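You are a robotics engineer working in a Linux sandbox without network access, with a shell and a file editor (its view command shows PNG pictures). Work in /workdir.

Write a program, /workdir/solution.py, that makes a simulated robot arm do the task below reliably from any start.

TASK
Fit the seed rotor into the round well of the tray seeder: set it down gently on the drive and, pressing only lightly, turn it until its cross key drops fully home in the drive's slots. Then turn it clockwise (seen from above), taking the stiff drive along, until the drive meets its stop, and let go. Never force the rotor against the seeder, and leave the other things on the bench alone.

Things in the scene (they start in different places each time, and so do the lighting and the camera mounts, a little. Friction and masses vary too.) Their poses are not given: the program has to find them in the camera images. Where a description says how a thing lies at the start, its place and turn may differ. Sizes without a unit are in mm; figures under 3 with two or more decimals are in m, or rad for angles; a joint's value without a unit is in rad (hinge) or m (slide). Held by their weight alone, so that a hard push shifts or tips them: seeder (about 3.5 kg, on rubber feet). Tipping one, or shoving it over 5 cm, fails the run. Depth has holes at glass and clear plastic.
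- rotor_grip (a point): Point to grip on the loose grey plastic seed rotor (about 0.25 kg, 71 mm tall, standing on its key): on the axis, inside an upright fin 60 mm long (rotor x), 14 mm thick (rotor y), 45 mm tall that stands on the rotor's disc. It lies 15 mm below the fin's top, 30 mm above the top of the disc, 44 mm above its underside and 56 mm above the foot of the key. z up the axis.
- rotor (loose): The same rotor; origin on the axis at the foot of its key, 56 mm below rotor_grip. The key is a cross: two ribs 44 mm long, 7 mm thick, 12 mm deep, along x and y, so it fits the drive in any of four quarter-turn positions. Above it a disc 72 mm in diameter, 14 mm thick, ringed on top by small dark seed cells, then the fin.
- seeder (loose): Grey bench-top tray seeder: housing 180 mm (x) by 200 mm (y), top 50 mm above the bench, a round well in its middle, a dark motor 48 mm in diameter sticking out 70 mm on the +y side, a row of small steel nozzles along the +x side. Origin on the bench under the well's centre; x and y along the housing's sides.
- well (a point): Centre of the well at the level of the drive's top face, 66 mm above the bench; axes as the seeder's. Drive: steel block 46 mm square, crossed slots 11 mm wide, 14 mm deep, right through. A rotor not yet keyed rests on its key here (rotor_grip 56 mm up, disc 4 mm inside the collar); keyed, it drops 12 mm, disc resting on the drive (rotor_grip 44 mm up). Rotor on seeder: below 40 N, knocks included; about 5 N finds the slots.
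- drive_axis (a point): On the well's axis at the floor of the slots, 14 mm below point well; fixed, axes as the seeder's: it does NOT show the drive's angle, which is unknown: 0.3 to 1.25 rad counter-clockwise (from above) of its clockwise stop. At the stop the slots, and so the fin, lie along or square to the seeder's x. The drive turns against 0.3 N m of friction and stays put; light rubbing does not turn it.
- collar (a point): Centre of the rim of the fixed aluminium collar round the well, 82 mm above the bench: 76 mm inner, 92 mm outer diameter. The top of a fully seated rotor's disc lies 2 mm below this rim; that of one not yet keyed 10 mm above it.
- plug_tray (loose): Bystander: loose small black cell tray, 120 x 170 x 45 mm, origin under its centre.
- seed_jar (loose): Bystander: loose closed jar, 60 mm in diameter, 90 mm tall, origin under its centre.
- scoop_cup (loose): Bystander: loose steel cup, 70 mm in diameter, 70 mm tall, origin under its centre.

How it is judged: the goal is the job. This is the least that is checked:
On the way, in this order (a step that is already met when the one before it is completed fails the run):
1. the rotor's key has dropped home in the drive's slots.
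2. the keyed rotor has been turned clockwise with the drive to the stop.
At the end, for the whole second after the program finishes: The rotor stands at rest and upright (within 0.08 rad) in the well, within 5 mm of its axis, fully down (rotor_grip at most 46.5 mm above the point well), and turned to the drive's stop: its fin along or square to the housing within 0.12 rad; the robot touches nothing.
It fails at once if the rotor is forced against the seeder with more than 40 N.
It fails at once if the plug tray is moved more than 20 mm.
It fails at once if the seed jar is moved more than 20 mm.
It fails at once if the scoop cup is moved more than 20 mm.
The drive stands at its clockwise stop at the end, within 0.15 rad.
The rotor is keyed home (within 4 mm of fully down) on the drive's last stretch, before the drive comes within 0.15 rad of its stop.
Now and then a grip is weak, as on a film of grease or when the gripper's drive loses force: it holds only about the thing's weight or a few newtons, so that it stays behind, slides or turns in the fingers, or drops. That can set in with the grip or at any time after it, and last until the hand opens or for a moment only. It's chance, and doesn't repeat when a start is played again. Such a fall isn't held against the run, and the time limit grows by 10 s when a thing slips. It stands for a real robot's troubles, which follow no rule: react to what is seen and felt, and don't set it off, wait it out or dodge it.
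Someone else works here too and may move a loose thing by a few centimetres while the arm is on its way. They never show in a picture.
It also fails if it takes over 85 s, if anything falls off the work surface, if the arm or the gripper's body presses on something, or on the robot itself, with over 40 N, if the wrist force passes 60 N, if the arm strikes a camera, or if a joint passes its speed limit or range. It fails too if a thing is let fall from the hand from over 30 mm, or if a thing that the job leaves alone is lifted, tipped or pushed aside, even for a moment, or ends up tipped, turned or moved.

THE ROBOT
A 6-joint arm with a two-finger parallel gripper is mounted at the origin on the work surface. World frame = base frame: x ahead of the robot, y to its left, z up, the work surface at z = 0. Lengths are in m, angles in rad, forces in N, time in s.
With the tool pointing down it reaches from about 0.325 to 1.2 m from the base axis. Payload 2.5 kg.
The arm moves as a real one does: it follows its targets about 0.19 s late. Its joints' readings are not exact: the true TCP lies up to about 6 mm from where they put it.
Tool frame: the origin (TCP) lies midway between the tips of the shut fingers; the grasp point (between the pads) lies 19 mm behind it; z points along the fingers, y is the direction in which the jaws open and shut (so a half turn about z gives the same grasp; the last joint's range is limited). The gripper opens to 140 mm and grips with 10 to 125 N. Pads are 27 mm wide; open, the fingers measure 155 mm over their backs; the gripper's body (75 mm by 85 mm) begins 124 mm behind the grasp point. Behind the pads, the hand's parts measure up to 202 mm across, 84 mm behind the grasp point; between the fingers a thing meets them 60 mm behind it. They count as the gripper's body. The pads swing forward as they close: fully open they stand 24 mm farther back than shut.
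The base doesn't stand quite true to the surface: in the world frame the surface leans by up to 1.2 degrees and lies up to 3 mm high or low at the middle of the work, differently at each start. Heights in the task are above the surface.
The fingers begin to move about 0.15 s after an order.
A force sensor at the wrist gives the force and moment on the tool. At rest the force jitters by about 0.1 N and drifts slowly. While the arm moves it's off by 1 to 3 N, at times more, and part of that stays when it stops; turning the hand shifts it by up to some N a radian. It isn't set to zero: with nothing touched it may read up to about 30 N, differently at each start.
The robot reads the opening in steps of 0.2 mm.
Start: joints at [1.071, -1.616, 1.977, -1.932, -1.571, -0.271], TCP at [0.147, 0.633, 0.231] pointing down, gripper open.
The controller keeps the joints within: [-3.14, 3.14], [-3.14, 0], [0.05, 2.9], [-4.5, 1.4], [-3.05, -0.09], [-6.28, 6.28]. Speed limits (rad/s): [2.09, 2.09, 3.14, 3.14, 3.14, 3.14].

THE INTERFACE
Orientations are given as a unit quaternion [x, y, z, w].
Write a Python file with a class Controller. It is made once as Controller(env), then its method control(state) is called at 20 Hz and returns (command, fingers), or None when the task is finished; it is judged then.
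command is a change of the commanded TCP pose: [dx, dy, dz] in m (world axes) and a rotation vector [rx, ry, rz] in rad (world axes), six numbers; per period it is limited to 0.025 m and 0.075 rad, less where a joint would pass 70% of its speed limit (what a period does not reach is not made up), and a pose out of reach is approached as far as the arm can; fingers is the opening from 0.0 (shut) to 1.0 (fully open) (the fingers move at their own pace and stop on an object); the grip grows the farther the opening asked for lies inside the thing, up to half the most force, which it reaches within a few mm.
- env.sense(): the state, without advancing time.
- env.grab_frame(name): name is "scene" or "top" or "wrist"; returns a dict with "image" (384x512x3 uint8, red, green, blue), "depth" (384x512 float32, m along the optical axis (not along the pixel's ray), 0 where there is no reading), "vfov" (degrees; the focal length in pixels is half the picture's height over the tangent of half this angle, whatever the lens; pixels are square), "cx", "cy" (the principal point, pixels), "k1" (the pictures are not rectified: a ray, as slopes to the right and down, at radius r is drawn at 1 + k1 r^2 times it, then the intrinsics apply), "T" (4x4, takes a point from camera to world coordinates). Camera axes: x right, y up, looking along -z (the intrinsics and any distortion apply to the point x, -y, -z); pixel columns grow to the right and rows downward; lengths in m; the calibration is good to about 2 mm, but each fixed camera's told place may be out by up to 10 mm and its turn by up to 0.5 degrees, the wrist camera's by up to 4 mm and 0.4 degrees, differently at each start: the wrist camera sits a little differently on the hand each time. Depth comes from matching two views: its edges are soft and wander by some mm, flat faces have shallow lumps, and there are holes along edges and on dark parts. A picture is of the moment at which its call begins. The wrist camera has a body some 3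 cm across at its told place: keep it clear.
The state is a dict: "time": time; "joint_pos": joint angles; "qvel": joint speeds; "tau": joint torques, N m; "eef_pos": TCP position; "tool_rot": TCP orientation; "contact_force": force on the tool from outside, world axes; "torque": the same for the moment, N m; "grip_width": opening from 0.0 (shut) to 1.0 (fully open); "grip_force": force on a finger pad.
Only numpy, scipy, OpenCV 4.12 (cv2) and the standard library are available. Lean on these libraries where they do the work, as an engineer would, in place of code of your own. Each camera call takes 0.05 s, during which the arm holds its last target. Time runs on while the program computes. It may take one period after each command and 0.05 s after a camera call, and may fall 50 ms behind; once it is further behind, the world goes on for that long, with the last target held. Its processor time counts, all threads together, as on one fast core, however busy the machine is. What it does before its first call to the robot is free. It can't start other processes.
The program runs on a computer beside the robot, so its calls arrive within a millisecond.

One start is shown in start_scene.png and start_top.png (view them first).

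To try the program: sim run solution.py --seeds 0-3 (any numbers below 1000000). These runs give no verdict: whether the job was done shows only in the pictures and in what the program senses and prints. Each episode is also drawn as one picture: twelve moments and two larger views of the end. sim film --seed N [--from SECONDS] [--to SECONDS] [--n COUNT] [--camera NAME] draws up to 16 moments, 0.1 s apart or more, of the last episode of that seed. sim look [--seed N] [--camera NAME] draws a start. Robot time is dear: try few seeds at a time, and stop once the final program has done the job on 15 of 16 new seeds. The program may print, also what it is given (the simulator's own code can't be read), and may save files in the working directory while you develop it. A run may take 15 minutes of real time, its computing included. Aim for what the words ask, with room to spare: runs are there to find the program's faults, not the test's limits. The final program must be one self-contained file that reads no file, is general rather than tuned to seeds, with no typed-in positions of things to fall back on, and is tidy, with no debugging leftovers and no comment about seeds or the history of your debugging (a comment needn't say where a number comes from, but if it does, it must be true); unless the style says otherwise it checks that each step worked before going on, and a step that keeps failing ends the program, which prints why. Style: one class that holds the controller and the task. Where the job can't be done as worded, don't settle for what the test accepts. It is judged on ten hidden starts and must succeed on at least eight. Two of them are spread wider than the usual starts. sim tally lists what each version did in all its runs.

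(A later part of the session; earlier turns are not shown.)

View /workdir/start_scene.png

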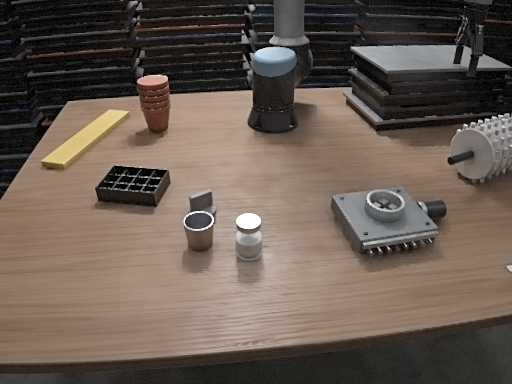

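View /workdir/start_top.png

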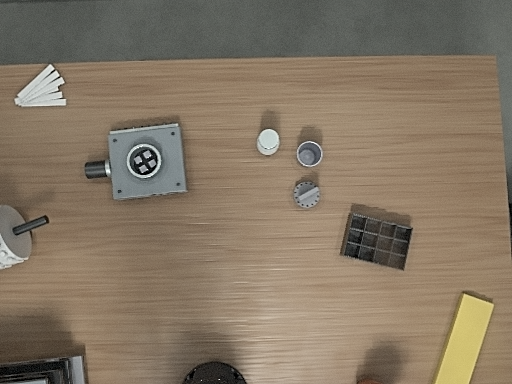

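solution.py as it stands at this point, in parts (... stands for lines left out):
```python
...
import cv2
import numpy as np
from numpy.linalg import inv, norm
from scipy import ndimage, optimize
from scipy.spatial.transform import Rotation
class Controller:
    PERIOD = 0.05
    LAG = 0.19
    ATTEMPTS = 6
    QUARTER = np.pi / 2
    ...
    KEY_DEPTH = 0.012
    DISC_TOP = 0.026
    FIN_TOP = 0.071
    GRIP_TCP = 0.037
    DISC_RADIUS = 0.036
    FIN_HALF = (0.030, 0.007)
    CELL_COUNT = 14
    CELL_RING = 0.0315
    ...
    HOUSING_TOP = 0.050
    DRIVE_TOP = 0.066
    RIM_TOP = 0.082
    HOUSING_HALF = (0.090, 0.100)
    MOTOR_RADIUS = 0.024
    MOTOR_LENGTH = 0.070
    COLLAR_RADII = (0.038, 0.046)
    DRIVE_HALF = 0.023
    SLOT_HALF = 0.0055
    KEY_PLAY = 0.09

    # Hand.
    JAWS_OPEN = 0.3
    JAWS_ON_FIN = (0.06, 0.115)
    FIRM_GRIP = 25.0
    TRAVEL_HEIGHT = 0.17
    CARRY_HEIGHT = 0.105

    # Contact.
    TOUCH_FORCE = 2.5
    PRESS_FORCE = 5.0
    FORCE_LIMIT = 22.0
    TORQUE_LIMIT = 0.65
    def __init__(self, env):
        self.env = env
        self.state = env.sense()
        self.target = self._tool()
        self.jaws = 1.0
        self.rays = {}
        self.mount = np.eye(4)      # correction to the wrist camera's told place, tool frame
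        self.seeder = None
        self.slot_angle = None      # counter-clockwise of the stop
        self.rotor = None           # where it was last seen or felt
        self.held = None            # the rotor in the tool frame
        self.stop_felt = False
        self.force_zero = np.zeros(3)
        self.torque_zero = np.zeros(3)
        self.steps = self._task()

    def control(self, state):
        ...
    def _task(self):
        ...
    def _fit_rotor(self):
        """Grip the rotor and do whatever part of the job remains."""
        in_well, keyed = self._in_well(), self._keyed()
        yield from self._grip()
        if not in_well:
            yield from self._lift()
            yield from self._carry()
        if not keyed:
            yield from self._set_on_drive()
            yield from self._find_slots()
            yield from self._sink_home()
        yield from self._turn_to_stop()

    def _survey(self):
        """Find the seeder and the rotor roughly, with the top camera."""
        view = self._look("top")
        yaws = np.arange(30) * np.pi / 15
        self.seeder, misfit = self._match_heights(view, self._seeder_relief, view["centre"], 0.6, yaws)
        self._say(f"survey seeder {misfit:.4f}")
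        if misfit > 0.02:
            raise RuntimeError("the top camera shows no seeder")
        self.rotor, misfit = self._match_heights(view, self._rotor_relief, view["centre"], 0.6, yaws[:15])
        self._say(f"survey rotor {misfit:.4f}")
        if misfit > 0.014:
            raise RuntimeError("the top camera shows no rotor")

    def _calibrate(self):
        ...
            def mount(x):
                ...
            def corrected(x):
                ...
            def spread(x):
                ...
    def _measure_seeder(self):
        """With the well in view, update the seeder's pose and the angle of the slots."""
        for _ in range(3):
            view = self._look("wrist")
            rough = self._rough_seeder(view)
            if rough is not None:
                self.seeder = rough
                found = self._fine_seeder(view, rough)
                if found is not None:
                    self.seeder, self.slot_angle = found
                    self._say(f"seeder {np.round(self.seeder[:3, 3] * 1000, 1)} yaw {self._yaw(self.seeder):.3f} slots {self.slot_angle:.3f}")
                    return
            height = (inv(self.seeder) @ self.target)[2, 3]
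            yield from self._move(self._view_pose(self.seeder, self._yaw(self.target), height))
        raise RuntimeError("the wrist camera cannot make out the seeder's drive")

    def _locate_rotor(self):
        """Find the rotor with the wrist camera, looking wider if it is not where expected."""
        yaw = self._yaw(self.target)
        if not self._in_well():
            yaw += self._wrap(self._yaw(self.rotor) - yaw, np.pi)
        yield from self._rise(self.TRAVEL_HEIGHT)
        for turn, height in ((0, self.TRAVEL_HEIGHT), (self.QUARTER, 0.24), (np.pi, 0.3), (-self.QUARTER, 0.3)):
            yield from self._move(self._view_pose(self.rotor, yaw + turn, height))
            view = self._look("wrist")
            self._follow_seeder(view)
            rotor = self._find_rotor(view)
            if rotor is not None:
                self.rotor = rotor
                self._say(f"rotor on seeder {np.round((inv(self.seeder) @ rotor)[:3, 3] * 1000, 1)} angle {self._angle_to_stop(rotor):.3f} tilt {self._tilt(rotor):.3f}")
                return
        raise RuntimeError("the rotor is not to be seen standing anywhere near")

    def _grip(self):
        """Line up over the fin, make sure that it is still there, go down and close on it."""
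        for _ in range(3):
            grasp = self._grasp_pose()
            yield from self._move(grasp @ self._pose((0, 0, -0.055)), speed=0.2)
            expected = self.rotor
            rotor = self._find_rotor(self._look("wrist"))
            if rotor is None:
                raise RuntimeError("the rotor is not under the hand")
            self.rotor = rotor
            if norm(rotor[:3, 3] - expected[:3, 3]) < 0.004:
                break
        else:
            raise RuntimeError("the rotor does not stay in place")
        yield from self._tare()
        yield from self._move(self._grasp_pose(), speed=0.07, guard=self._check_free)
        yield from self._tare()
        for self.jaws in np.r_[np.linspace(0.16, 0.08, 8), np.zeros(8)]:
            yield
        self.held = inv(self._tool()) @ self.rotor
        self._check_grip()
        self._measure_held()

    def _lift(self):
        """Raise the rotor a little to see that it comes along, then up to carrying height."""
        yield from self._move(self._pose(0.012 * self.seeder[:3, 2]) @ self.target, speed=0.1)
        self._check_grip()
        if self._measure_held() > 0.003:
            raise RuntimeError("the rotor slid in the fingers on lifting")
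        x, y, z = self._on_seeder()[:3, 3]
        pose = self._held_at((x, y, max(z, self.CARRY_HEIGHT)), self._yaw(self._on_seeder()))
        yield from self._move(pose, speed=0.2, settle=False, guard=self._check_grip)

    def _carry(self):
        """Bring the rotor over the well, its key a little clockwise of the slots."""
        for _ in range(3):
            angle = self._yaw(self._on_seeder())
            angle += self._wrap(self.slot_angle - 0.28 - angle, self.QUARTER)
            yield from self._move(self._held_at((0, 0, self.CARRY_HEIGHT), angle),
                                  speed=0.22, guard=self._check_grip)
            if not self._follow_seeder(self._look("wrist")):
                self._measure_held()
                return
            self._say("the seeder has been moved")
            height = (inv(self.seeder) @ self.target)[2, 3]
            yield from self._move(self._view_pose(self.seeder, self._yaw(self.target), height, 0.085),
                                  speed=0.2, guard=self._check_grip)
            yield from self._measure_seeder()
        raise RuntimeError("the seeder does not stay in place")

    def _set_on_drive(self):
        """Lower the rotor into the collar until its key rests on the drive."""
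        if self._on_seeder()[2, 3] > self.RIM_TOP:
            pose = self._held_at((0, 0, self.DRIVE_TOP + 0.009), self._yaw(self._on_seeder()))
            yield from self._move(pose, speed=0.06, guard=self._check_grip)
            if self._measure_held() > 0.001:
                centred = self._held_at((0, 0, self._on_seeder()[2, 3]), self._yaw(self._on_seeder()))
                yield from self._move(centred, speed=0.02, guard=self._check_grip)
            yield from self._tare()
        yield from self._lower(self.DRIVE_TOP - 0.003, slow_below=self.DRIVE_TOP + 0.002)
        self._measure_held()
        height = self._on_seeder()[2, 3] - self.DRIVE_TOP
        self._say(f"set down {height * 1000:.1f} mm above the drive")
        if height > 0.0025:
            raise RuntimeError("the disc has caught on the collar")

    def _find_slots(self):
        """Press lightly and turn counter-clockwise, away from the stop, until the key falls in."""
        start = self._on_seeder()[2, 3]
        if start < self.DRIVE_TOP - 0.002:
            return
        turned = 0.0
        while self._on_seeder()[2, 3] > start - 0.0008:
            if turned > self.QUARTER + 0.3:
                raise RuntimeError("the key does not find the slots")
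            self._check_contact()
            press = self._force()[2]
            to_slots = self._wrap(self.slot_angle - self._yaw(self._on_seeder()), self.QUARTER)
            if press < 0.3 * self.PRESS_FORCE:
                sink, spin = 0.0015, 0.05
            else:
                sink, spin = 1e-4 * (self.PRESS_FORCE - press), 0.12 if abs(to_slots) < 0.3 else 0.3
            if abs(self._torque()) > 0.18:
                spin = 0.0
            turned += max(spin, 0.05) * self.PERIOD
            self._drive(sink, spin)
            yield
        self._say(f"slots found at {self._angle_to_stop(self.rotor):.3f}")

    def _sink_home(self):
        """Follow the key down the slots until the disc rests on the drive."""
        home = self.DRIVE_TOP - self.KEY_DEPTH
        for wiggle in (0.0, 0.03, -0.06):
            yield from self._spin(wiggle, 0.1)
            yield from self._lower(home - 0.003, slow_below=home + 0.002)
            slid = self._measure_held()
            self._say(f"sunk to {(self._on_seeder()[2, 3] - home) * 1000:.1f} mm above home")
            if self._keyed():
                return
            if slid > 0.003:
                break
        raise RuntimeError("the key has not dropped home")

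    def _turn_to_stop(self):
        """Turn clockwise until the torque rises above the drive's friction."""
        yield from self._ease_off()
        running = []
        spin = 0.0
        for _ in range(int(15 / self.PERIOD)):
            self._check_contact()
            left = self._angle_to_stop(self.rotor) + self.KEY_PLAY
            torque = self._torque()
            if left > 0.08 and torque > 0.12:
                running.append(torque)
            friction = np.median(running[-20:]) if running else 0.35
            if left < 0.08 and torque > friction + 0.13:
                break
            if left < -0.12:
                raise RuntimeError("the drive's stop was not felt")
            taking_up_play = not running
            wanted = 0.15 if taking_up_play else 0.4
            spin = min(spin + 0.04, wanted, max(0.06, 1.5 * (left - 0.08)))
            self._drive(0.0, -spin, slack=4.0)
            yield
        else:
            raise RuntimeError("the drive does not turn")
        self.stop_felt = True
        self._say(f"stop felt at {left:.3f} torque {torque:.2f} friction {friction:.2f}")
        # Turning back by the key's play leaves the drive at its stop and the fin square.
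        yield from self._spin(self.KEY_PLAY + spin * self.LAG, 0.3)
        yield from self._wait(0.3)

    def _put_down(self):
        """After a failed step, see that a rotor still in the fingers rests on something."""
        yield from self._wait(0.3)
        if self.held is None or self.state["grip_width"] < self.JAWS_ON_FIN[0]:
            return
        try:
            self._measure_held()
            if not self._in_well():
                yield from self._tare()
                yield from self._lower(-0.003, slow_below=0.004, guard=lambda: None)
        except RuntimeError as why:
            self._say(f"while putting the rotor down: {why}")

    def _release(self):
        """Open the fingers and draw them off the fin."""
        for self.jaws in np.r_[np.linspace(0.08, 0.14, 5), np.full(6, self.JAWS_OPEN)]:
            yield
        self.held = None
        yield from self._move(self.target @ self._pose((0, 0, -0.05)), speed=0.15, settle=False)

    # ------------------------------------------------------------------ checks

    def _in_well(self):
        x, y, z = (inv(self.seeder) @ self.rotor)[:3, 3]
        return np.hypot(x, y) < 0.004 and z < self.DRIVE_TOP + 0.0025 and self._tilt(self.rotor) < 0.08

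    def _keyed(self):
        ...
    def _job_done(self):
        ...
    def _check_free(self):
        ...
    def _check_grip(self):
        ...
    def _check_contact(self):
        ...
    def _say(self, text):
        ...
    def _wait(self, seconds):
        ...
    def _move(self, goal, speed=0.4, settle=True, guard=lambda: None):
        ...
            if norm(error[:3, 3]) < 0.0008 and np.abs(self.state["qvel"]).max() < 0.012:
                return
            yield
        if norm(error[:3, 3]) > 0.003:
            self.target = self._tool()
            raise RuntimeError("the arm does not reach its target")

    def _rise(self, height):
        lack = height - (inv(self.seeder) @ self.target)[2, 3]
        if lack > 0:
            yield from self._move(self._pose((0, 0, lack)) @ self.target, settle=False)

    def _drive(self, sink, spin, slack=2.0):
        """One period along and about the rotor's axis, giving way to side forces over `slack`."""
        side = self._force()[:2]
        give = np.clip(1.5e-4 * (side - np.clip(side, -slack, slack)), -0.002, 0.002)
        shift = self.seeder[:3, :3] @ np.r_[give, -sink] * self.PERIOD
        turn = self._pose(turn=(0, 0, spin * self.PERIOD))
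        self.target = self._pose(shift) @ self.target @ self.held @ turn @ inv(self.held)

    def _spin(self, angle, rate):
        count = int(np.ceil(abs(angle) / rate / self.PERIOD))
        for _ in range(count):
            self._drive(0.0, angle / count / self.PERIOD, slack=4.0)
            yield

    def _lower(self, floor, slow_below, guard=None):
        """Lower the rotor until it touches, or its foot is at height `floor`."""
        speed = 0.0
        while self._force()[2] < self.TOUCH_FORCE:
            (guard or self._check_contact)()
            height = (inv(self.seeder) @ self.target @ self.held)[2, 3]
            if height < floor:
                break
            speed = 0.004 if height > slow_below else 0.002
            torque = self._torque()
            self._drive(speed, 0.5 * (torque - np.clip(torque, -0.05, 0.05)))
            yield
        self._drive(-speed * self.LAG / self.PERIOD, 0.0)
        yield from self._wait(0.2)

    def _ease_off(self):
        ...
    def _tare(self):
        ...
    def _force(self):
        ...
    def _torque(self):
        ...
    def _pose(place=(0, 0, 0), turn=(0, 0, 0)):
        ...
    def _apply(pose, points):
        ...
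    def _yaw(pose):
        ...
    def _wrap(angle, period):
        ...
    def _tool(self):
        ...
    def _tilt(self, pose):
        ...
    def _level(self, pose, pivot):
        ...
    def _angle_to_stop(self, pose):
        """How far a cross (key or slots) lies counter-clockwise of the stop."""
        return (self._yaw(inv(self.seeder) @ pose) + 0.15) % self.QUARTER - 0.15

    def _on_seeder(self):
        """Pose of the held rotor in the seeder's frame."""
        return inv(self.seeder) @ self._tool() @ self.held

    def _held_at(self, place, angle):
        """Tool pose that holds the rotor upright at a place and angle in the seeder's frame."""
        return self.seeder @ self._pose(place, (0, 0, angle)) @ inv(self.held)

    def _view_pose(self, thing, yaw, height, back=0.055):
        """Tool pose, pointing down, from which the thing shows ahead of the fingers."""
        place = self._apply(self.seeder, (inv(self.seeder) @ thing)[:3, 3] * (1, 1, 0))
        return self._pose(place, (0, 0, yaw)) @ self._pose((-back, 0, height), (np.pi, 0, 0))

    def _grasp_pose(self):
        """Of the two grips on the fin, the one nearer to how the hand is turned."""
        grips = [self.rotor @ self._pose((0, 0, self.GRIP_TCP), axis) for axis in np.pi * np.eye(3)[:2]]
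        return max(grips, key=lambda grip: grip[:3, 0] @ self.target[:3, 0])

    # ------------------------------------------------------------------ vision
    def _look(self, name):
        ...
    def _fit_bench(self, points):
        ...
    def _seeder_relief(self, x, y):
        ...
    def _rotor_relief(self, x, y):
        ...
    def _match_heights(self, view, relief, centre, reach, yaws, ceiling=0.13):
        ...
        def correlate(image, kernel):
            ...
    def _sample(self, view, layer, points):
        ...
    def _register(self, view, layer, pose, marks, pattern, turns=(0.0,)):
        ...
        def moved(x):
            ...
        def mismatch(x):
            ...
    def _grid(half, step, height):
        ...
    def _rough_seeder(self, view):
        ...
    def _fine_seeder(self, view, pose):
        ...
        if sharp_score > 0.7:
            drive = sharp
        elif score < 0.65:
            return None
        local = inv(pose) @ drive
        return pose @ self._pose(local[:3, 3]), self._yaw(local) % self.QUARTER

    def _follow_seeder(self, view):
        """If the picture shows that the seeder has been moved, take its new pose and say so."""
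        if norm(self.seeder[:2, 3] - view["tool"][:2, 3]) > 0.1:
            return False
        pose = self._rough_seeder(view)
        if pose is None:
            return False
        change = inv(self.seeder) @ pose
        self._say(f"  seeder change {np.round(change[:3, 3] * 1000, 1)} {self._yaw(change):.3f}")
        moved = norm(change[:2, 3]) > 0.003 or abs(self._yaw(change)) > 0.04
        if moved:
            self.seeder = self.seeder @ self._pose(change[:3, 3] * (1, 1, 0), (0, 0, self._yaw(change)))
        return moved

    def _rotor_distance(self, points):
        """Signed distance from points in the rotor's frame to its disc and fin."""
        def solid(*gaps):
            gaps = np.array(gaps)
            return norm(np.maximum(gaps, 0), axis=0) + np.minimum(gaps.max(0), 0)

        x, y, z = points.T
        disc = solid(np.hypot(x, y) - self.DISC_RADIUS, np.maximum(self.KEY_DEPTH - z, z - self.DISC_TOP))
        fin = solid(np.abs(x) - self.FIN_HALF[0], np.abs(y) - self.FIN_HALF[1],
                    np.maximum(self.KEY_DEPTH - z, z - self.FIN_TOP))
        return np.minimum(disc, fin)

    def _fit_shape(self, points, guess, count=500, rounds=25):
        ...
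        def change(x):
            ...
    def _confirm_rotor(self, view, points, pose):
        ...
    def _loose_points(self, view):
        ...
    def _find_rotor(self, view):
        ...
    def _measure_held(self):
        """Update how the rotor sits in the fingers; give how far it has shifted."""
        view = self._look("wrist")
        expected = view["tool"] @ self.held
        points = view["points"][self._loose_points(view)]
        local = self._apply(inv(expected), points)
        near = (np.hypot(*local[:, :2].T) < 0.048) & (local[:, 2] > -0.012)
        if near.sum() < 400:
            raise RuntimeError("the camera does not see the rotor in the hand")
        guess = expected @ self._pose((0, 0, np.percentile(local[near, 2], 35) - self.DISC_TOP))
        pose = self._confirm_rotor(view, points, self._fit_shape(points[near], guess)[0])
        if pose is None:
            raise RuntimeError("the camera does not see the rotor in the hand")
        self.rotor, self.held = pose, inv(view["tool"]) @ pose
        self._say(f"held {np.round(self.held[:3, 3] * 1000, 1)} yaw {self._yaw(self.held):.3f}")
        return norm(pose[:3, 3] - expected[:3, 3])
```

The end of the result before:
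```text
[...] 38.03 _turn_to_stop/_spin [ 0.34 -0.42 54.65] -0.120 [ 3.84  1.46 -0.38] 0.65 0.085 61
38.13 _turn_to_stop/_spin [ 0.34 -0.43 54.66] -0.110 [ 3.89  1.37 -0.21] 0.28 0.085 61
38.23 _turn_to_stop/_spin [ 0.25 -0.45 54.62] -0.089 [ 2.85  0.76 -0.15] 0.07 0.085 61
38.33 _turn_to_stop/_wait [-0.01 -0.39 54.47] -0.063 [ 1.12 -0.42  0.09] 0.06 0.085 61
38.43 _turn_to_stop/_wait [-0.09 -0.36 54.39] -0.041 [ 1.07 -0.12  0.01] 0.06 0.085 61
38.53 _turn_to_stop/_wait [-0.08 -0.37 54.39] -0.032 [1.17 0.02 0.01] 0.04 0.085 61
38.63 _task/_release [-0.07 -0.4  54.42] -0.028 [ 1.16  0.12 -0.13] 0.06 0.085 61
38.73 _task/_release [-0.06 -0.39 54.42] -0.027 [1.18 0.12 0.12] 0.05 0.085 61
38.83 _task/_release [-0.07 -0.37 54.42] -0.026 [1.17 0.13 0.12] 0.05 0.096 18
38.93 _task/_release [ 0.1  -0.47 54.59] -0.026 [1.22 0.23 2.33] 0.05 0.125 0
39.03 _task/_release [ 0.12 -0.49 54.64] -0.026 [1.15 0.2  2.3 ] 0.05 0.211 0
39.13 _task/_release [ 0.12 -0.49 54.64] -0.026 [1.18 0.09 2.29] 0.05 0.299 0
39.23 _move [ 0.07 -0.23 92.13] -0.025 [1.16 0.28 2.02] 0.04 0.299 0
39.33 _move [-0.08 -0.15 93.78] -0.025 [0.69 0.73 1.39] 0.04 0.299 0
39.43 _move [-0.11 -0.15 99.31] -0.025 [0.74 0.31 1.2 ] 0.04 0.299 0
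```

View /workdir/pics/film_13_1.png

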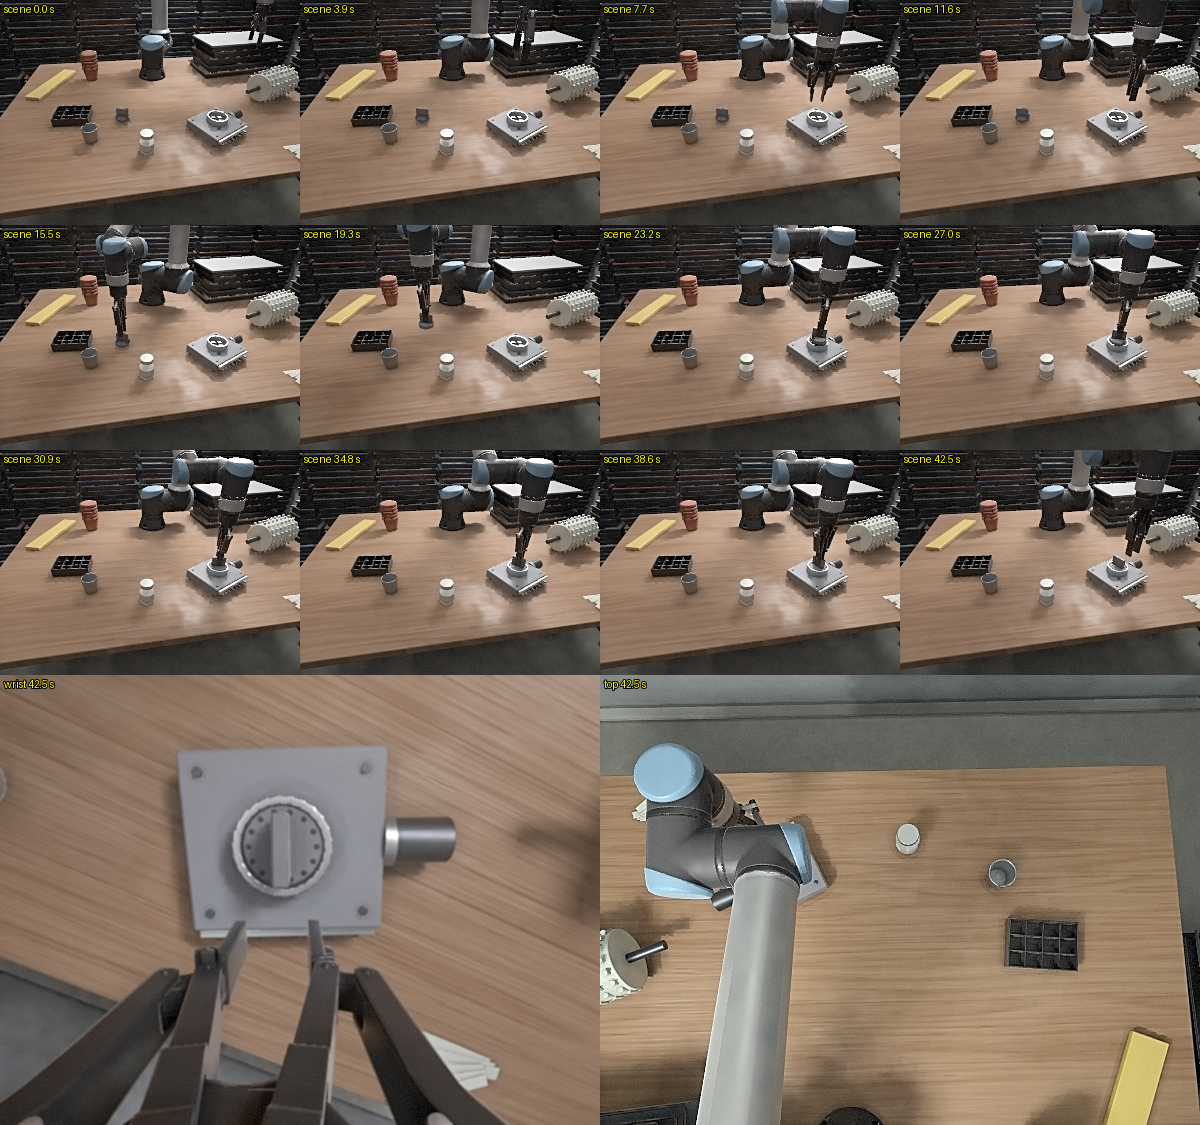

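```bash
cd /workdir; python3 - <<'E'
s=open('solution.py').read()
def rep(a,b):
    global s
    assert s.count(a)==1,(s.count(a),a); s=s.replace(a,b)
def between(a,b,new):
    global s
    i=s.index(a); j=s.index(b,i); s=s[:i]+new+s[j:]
rep("    FIRM_GRIP = 25.0\n","")
rep("CARRY_HEIGHT = 0.105","CARRY_HEIGHT = 0.110")
rep("KEY_PLAY = 0.09","KEY_PLAY = 0.10")
rep("""        self.slot_angle = None      # counter-clockwise of the stop
""","""        self.seeder_exact = False   # False until the drive has been measured where it now stands
        self.slot_angle = None      # counter-clockwise of the stop
""")
rep("""        self.stop_felt = False
""","""        self.picked_from = None     # where it was gripped, in the seeder's frame
        self.stop_felt = False
""")
rep("""            yield from self._carry()
        if not keyed:
            yield from self._set_on_drive()
""","""            yield from self._set_on_drive()
        if not keyed:
""")
rep("""                    self.seeder, self.slot_angle = found
""","""                    self.seeder, self.slot_angle = found
                    self.seeder_exact = True
""")
rep("""            view = self._look("wrist")
            self._follow_seeder(view)
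""","""            view = self._look("wrist")
            if norm(self.rotor[:2, 3] - self.seeder[:2, 3]) < 0.08:
                self._follow_seeder(view)
""")
rep("""        self.held = inv(self._tool()) @ self.rotor
        self._check_grip()
""","""        self.picked_from = self.rotor
        self.held = inv(self._tool()) @ self.rotor
        self._check_grip()
""")
rep("# where it was gripped, in the seeder's frame","# where it stood when it was gripped")
between("    def _lift(self)","    def _release",'''    def _lift(self):
        """Raise the rotor a little to see that it comes along, then up to carrying height."""
        yield from self._move(self._pose(0.01 * self.seeder[:3, 2]) @ self.target,
                              speed=0.04, guard=self._check_contact)
        if self._measure_held() > 0.003:
            raise RuntimeError("the rotor slid in the fingers on lifting")
        yield from self._hoist()

    def _hoist(self):
        x, y, z = self._on_seeder()[:3, 3]
        pose = self._held_at((x, y, max(z, self.CARRY_HEIGHT)), self._yaw(self._on_seeder()))
        yield from self._move(pose, speed=0.2, settle=False, guard=self._check_grip)

    def _set_on_drive(self):
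        """Rest the key on the drive, a little clockwise of the slots."""
        for _ in range(3):
            angle = self._yaw(self._on_seeder())
            angle += self._wrap(self.slot_angle - 0.28 - angle, self.QUARTER)
            yield from self._move(self._held_at((0, 0, self.CARRY_HEIGHT), angle),
                                  speed=0.22, guard=self._check_grip)
            self._measure_held()
            self._follow_seeder(self._look("wrist"))
            if self.seeder_exact:
                yield from self._move(self._held_at((0, 0, self.RIM_TOP + 0.002), angle),
                                      speed=0.08, guard=self._check_grip)
                if self._measure_held() > 0.001:
                    height = max(self._on_seeder()[2, 3], self.DRIVE_TOP + 0.007)
                    yield from self._move(self._held_at((0, 0, height), angle), speed=0.02, guard=self._check_grip)
                yield from self._tare()
                yield from self._lower(self.DRIVE_TOP, self._check_contact)
                self._measure_held()
                self._say(f"set down {(self._on_seeder()[2, 3] - self.DRIVE_TOP) * 1000:.1f} mm above the drive")
                if self._in_well():
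                    return
                yield from self._hoist()
            self._say("the well is not where it was: measuring it again")
            height = (inv(self.seeder) @ self.target)[2, 3]
            yield from self._move(self._view_pose(self.seeder, self._yaw(self.target), height),
                                  speed=0.2, guard=self._check_grip)
            yield from self._measure_seeder()
        raise RuntimeError("the disc does not go into the collar")

    def _find_slots(self):
        """Press lightly and turn counter-clockwise, away from the stop, until the key falls in."""
        start = min(self._on_seeder()[2, 3], self.DRIVE_TOP + 0.001)
        if start < self.DRIVE_TOP - 0.002:
            return
        for _ in range(int(10 / self.PERIOD)):
            self._check_contact()
            press = self._force()[2]
            if press < 0.2 * self.PRESS_FORCE and self._on_seeder()[2, 3] < start - 0.001:
                self._say(f"slots found at {self._angle_to_stop(self.rotor):.3f}")
                return
            to_slots = self._wrap(self.slot_angle - self._yaw(self._on_seeder()), self.QUARTER)
            if press < 0.2 * self.PRESS_FORCE:
                sink, spin = 0.0015, 0.08
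            else:
                sink, spin = 1.5e-4 * (self.PRESS_FORCE - press), 0.35 if not -0.1 < to_slots < 0.3 else 0.12
            if self._on_seeder()[2, 3] < start - 0.003:
                raise RuntimeError("the rotor slides in the fingers when pressed")
            self._drive(sink, spin if abs(self._torque()) < 0.18 else 0.0)
            yield
        raise RuntimeError("the key does not find the slots")

    def _sink_home(self):
        """Follow the key down the slots until the disc rests on the drive."""
        home = self.DRIVE_TOP - self.KEY_DEPTH
        for wiggle in (0.0, 0.04, -0.08):
            yield from self._spin(wiggle, 0.1)
            yield from self._lower(home, self._check_contact)
            slid = self._measure_held()
            self._say(f"sunk to {(self._on_seeder()[2, 3] - home) * 1000:.1f} mm above home")
            if slid > 0.003:
                raise RuntimeError("the rotor slides in the fingers when pressed")
            if self._keyed():
                return
        raise RuntimeError("the key has not dropped home")

    def _turn_to_stop(self):
        """Turn clockwise until the torque rises above the drive's friction."""
        self._drive(-0.0005 / self.PERIOD, 0.0)
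        yield from self._wait(0.2)
        running = []
        spin = 0.0
        for _ in range(int(15 / self.PERIOD)):
            self._check_contact()
            left = self._angle_to_stop(self.rotor) + self.KEY_PLAY
            torque = self._torque()
            friction = np.median(running[-20:]) if len(running) > 10 else 0.4
            if left < 0.08 and torque > friction + 0.07:
                break
            if left < -0.08:
                raise RuntimeError("the drive's stop was not felt")
            if torque > 0.15:
                running.append(torque)
            fastest = 0.4 if running else 0.15
            spin = min(spin + 0.04, fastest, max(0.035, 1.5 * (left - 0.04)))
            self._drive(0.0, -spin, slack=4.0)
            yield
        else:
            raise RuntimeError("the drive does not turn")
        self.stop_felt = True
        self._say(f"stop felt at {left:.3f} torque {torque:.2f} friction {friction:.2f}")
        # Turning back by the key's play leaves the drive at its stop and the fin square.
        yield from self._spin(self.KEY_PLAY + spin * self.LAG, 0.4)
        yield from self._wait(0.3)

    def _put_down(self):
        """After a failed step, see that a rotor still in the fingers rests on something."""
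        yield from self._wait(0.3)
        if self.held is None or self.state["grip_width"] < self.JAWS_ON_FIN[0]:
            return
        try:
            self._measure_held()
        except RuntimeError:
            if self.held is None:
                return
        if self._in_well():
            return
        place = inv(self.seeder) @ self.picked_from
        x, y, z = place[:3, 3]
        if norm(self._on_seeder()[:3, 3] - place[:3, 3]) > 0.015:
            yield from self._rise(self.CARRY_HEIGHT - self._on_seeder()[2, 3], relative=True)
            for height in (self.CARRY_HEIGHT, z + 0.012):
                yield from self._move(self._held_at((x, y, height), self._yaw(place)), speed=0.2)
        if self._on_seeder()[2, 3] > z + 0.002:
            yield from self._tare()
            yield from self._lower(z)

''')
between("    def _rise(self","    def _drive",'''    def _rise(self, height, relative=False):
        lack = height if relative else height - (inv(self.seeder) @ self.target)[2, 3]
        if lack > 0:
            yield from self._move(self._pose((0, 0, lack)) @ self.target, settle=False)

''')
between("    def _lower(self","    def _tare",'''    def _lower(self, level, guard=lambda: None):
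        """Lower the rotor until it touches, slowly near `level`, where its foot should."""
        speed = 0.0
        while self._force()[2] < self.TOUCH_FORCE:
            guard()
            gap = (inv(self.seeder) @ self.target @ self.held)[2, 3] - level
            if gap < -0.003:
                break
            speed = np.clip(gap, 0.002, min(speed + 0.002, 0.008))
            torque = self._torque()
            self._drive(speed, 0.5 * (torque - np.clip(torque, -0.08, 0.08)))
            yield
        self._drive(-speed * self.LAG / self.PERIOD, 0.0)
        yield from self._wait(0.2)

''')
between("    def _view_pose","    def _grasp_pose",'''    def _view_pose(self, thing, yaw, height):
        """Tool pose, pointing down, from which the thing shows ahead of the fingers."""
        back = 0.055 if self.held is None else 0.085
        place = self._apply(self.seeder, (inv(self.seeder) @ thing)[:3, 3] * (1, 1, 0))
        return self._pose(place, (0, 0, yaw)) @ self._pose((-back, 0, height), (np.pi, 0, 0))

''')
between("    def _follow_seeder","    def _rotor_distance",'''    def _follow_seeder(self, view):
        """Check that the seeder stands where it did; if not, take its new rough pose."""
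        pose = self._rough_seeder(view)
        if pose is None:
            self.seeder_exact = False
            return
        change = inv(self.seeder) @ pose
        self._say(f"  seeder change {np.round(change[:3, 3] * 1000, 1)} {self._yaw(change):.3f}")
        if norm(change[:2, 3]) > 0.003 or abs(self._yaw(change)) > 0.04:
            self.seeder = self.seeder @ self._pose(change[:3, 3] * (1, 1, 0), (0, 0, self._yaw(change)))
            self.seeder_exact = False

''')
between("        if near.sum() < 400:","        self._say(f\"held",'''        if near.sum() < 400:
            self.held = None
            raise RuntimeError("the rotor is gone from the hand")
        guess = expected @ self._pose((0, 0, np.percentile(local[near, 2], 35) - self.DISC_TOP))
        pose = self._confirm_rotor(view, points, self._fit_shape(points[near], guess)[0])
        if pose is None:
            raise RuntimeError("the camera cannot make out the rotor in the hand")
        # The pads centre the fin and hold it parallel; it can only move in their plane.
        seen = inv(view["tool"]) @ pose
        across = np.array([0, np.sign(seen[1, 1]), 0])
        axis = seen[:3, 2] * (1, 0, 1) / norm(seen[::2, 2])
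        self.held = self._pose(seen[:3, 3] * (1, 0, 1))
        self.held[:3, :3] = np.c_[np.cross(across, axis), across, axis]
        self.rotor = view["tool"] @ self.held
''')
rep('''f"held {np.round(self.held[:3, 3] * 1000, 1)} yaw {self._yaw(self.held):.3f}")
        return norm(pose[:3, 3] - expected[:3, 3])''','''f"  held {np.round(seen[:3, 3] * 1000, 1)} yaw {self._yaw(seen):.3f}")
        return norm(self.rotor[:3, 3] - expected[:3, 3])''')
rep('''        return (self._yaw(inv(self.seeder) @ pose) + 0.15) % self.QUARTER - 0.15''','''        return (self._yaw(inv(self.seeder) @ pose) + 0.19) % self.QUARTER - 0.19''')
rep('''self._say(f"seeder {''','''self._say(f"  seeder {''')
rep('''self._say(f"survey seeder''','''self._say(f"  survey seeder''')
rep('''self._say(f"survey rotor''','''self._say(f"  survey rotor''')
open('solution.py','w').write(s)
E
python3 mkdev.py; sim run dev.py --seeds 2-7
```

```text
seed 2: ran (40.86 s, 1.11 s of it while the program computed)
  peaks (forces smoothed over 0.04 s; joint_speed as a share of its limit): {'wrist_N': 4.42, 'joint_speed': 0.5}; upsets: ['rotor was moved 19 mm at 12.5 s']
  printed:
    [ 10.6 s] mount [ 3.12 -0.48  2.99  0.45] spread 0.12
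    [ 13.1 s] rotor on seeder [ 205.2 -162.2   -0.5] angle 1.328 tilt 0.000
    [ 26.0 s] set down 0.1 mm above the drive
    [ 28.2 s] slots found at 0.636
    [ 31.3 s] sunk to 0.1 mm above home
    [ 36.3 s] stop felt at -0.004 torque 0.42 friction 0.34
    [ 39.3 s] rotor on seeder [-0.3 -0.1 54. ] angle -0.007 tilt 0.000
    [ 39.3 s] done: the rotor is home and the drive is at its stop
    /workdir/data/r_19107.pkl
    peaks fz/fxy/tz {'_set_on_drive': [4.12, 1.3, 0.01], '_find_slots': [4.13, 0.66, 0.05], '_sink_home': [4.78, 1.35, 0.04], '_turn_to_stop': [1.2, 1.93, 0.46]}
seed 3: ran (49.85 s, 1.2 s of it while the program computed)
  peaks (forces smoothed over 0.04 s; joint_speed as a share of its limit): {'wrist_N': 6.81, 'joint_speed': 0.4}; upsets: ['rotor was moved 25 mm at 4.9 s']
  printed:
    [ 10.5 s] mount [ 0.26  0.66 -2.99  2.57] spread 0.06
    [ 13.0 s] rotor on seeder [  18.1 -305.8   -0.5] angle 0.335 tilt 0.000
    [ 17.7 s] attempt 1 broken off: the rotor slid in the fingers on lifting
    [ 20.7 s] rotor on seeder [  18.2 -305.6   -0.6] angle 0.336 tilt 0.000
    [ 33.8 s] set down 0.2 mm above the drive
    [ 35.9 s] slots found at 1.105
    [ 38.9 s] sunk to 0.4 mm above home
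    [ 45.2 s] stop felt at -0.012 torque 0.37 friction 0.26
    [ 48.3 s] rotor on seeder [-1.1  0.  54. ] angle -0.015 tilt 0.000
    [ 48.3 s] done: the rotor is home and the drive is at its stop
    /workdir/data/r_654.pkl
    peaks fz/fxy/tz {'_set_on_drive': [4.43, 1.32, 0.02], '_find_slots': [4.02, 0.89, 0.04], '_sink_home': [3.5, 1.04, 0.03], '_turn_to_stop': [0.88, 3.64, 0.42]}
seed 4: ran (47.7 s, 1.0 s of it while the program computed)
  peaks (forces smoothed over 0.04 s; joint_speed as a share of its limit): {'wrist_N': 7.16, 'joint_speed': 0.4}
  printed:
    [ 10.4 s] mount [-0.53  0.67 -1.23  2.58] spread 0.07
    [ 12.5 s] rotor on seeder [  53.8 -200.2   -0.4] angle 0.417 tilt 0.000
    [ 17.2 s] attempt 1 broken off: the rotor slid in the fingers on lifting
    [ 20.2 s] rotor on seeder [  53.5 -200.2   -0.3] angle 0.423 tilt 0.000
    [ 32.8 s] set down 0.1 mm above the drive
    [ 35.0 s] slots found at 0.624
    [ 38.1 s] sunk to 0.0 mm above home
    [ 43.1 s] stop felt at -0.009 torque 0.42 friction 0.32
    [ 46.2 s] rotor on seeder [-0.6 -0.2 54.1] angle -0.005 tilt 0.000
    [ 46.2 s] done: the rotor is home and the drive is at its stop
    /workdir/data/r_4723.pkl
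    peaks fz/fxy/tz {'_set_on_drive': [4.67, 1.58, 0.02], '_find_slots': [4.35, 0.84, 0.04], '_sink_home': [4.63, 1.16, 0.04], '_turn_to_stop': [1.26, 5.45, 0.47]}
seed 5: ran (44.73 s, 1.18 s of it while the program computed)
  peaks (forces smoothed over 0.04 s; joint_speed as a share of its limit): {'wrist_N': 6.91, 'joint_speed': 0.44}
  printed:
    [ 10.8 s] mount [-2.82 -0.8   0.51  0.11] spread 0.19
    [ 13.8 s] rotor on seeder [ 1.060e+01 -4.545e+02  2.000e-01] angle 0.942 tilt 0.000
    [ 28.0 s] set down -0.1 mm above the drive
    [ 30.3 s] slots found at 1.144
    [ 33.2 s] sunk to 0.6 mm above home
    [ 40.2 s] stop felt at -0.028 torque 0.32 friction 0.23
    [ 43.2 s] rotor on seeder [-0.4 -0.3 54.1] angle -0.032 tilt 0.000
    [ 43.2 s] done: the rotor is home and the drive is at its stop
    /workdir/data/r_3061.pkl
    peaks fz/fxy/tz {'_set_on_drive': [4.51, 1.1, 0.02], '_find_slots': [4.05, 0.99, 0.15], '_sink_home': [3.97, 2.29, 0.23], '_turn_to_stop': [1.73, 4.28, 0.39]}
seed 6: ran (41.55 s, 1.15 s of it while the program computed)
  peaks (forces smoothed over 0.04 s; joint_speed as a share of its limit): {'wrist_N': 5.56, 'joint_speed': 0.45}
  printed:
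    [ 10.6 s] mount [ 0.53 -0.53 -2.16  2.74] spread 0.08
    [ 13.4 s] rotor on seeder [ 1.179e+02 -3.699e+02 -1.000e-01] angle 0.261 tilt 0.000
    [ 27.1 s] set down -0.1 mm above the drive
    [ 29.5 s] slots found at 0.279
    [ 32.7 s] sunk to -0.1 mm above home
    [ 37.1 s] stop felt at -0.014 torque 0.42 friction 0.31
    [ 40.1 s] rotor on seeder [-0.8  0.1 54. ] angle -0.010 tilt 0.000
    [ 40.1 s] done: the rotor is home and the drive is at its stop
    /workdir/data/r_1966.pkl
    peaks fz/fxy/tz {'_set_on_drive': [3.72, 0.75, 0.04], '_find_slots': [4.3, 0.9, 0.09], '_sink_home': [3.96, 1.15, 0.11], '_turn_to_stop': [1.39, 5.01, 0.46]}
seed 7: ran (43.68 s, 1.02 s of it while the program computed)
  peaks (forces smoothed over 0.04 s; joint_speed as a share of its limit): {'wrist_N': 4.24, 'joint_speed': 0.39}
  printed:
    [ 10.4 s] mount [0.59 1.52 1.46 4.69] spread 0.10
    [ 13.3 s] rotor on seeder [ 179.4 -453.1    0.5] angle 1.212 tilt 0.000
    [ 27.9 s] set down -0.4 mm above the drive
    [ 30.0 s] slots found at 0.902
    [ 33.3 s] sunk to -0.2 mm above home
    [ 39.2 s] stop felt at -0.015 torque 0.47 friction 0.37
    [ 42.2 s] rotor on seeder [-0.7 -0.5 54.2] angle -0.011 tilt 0.000
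    [ 42.2 s] done: the rotor is home and the drive is at its stop
    /workdir/data/r_1370.pkl
    peaks fz/fxy/tz {'_set_on_drive': [4.09, 0.82, 0.03], '_find_slots': [4.08, 0.88, 0.04], '_sink_home': [3.58, 0.72, 0.05], '_turn_to_stop': [1.29, 2.99, 0.51]}
seed 2 drawn, picture: /workdir/pics/film_19_2.png
seed 3 drawn, picture: /workdir/pics/film_19_3.png
seed 4 drawn, picture: /workdir/pics/film_19_4.png
seed 5 drawn, picture: /workdir/pics/film_19_5.png
seed 6 drawn, picture: /workdir/pics/film_19_6.png
seed 7 drawn, picture: /workdir/pics/film_19_7.png
6 run
```

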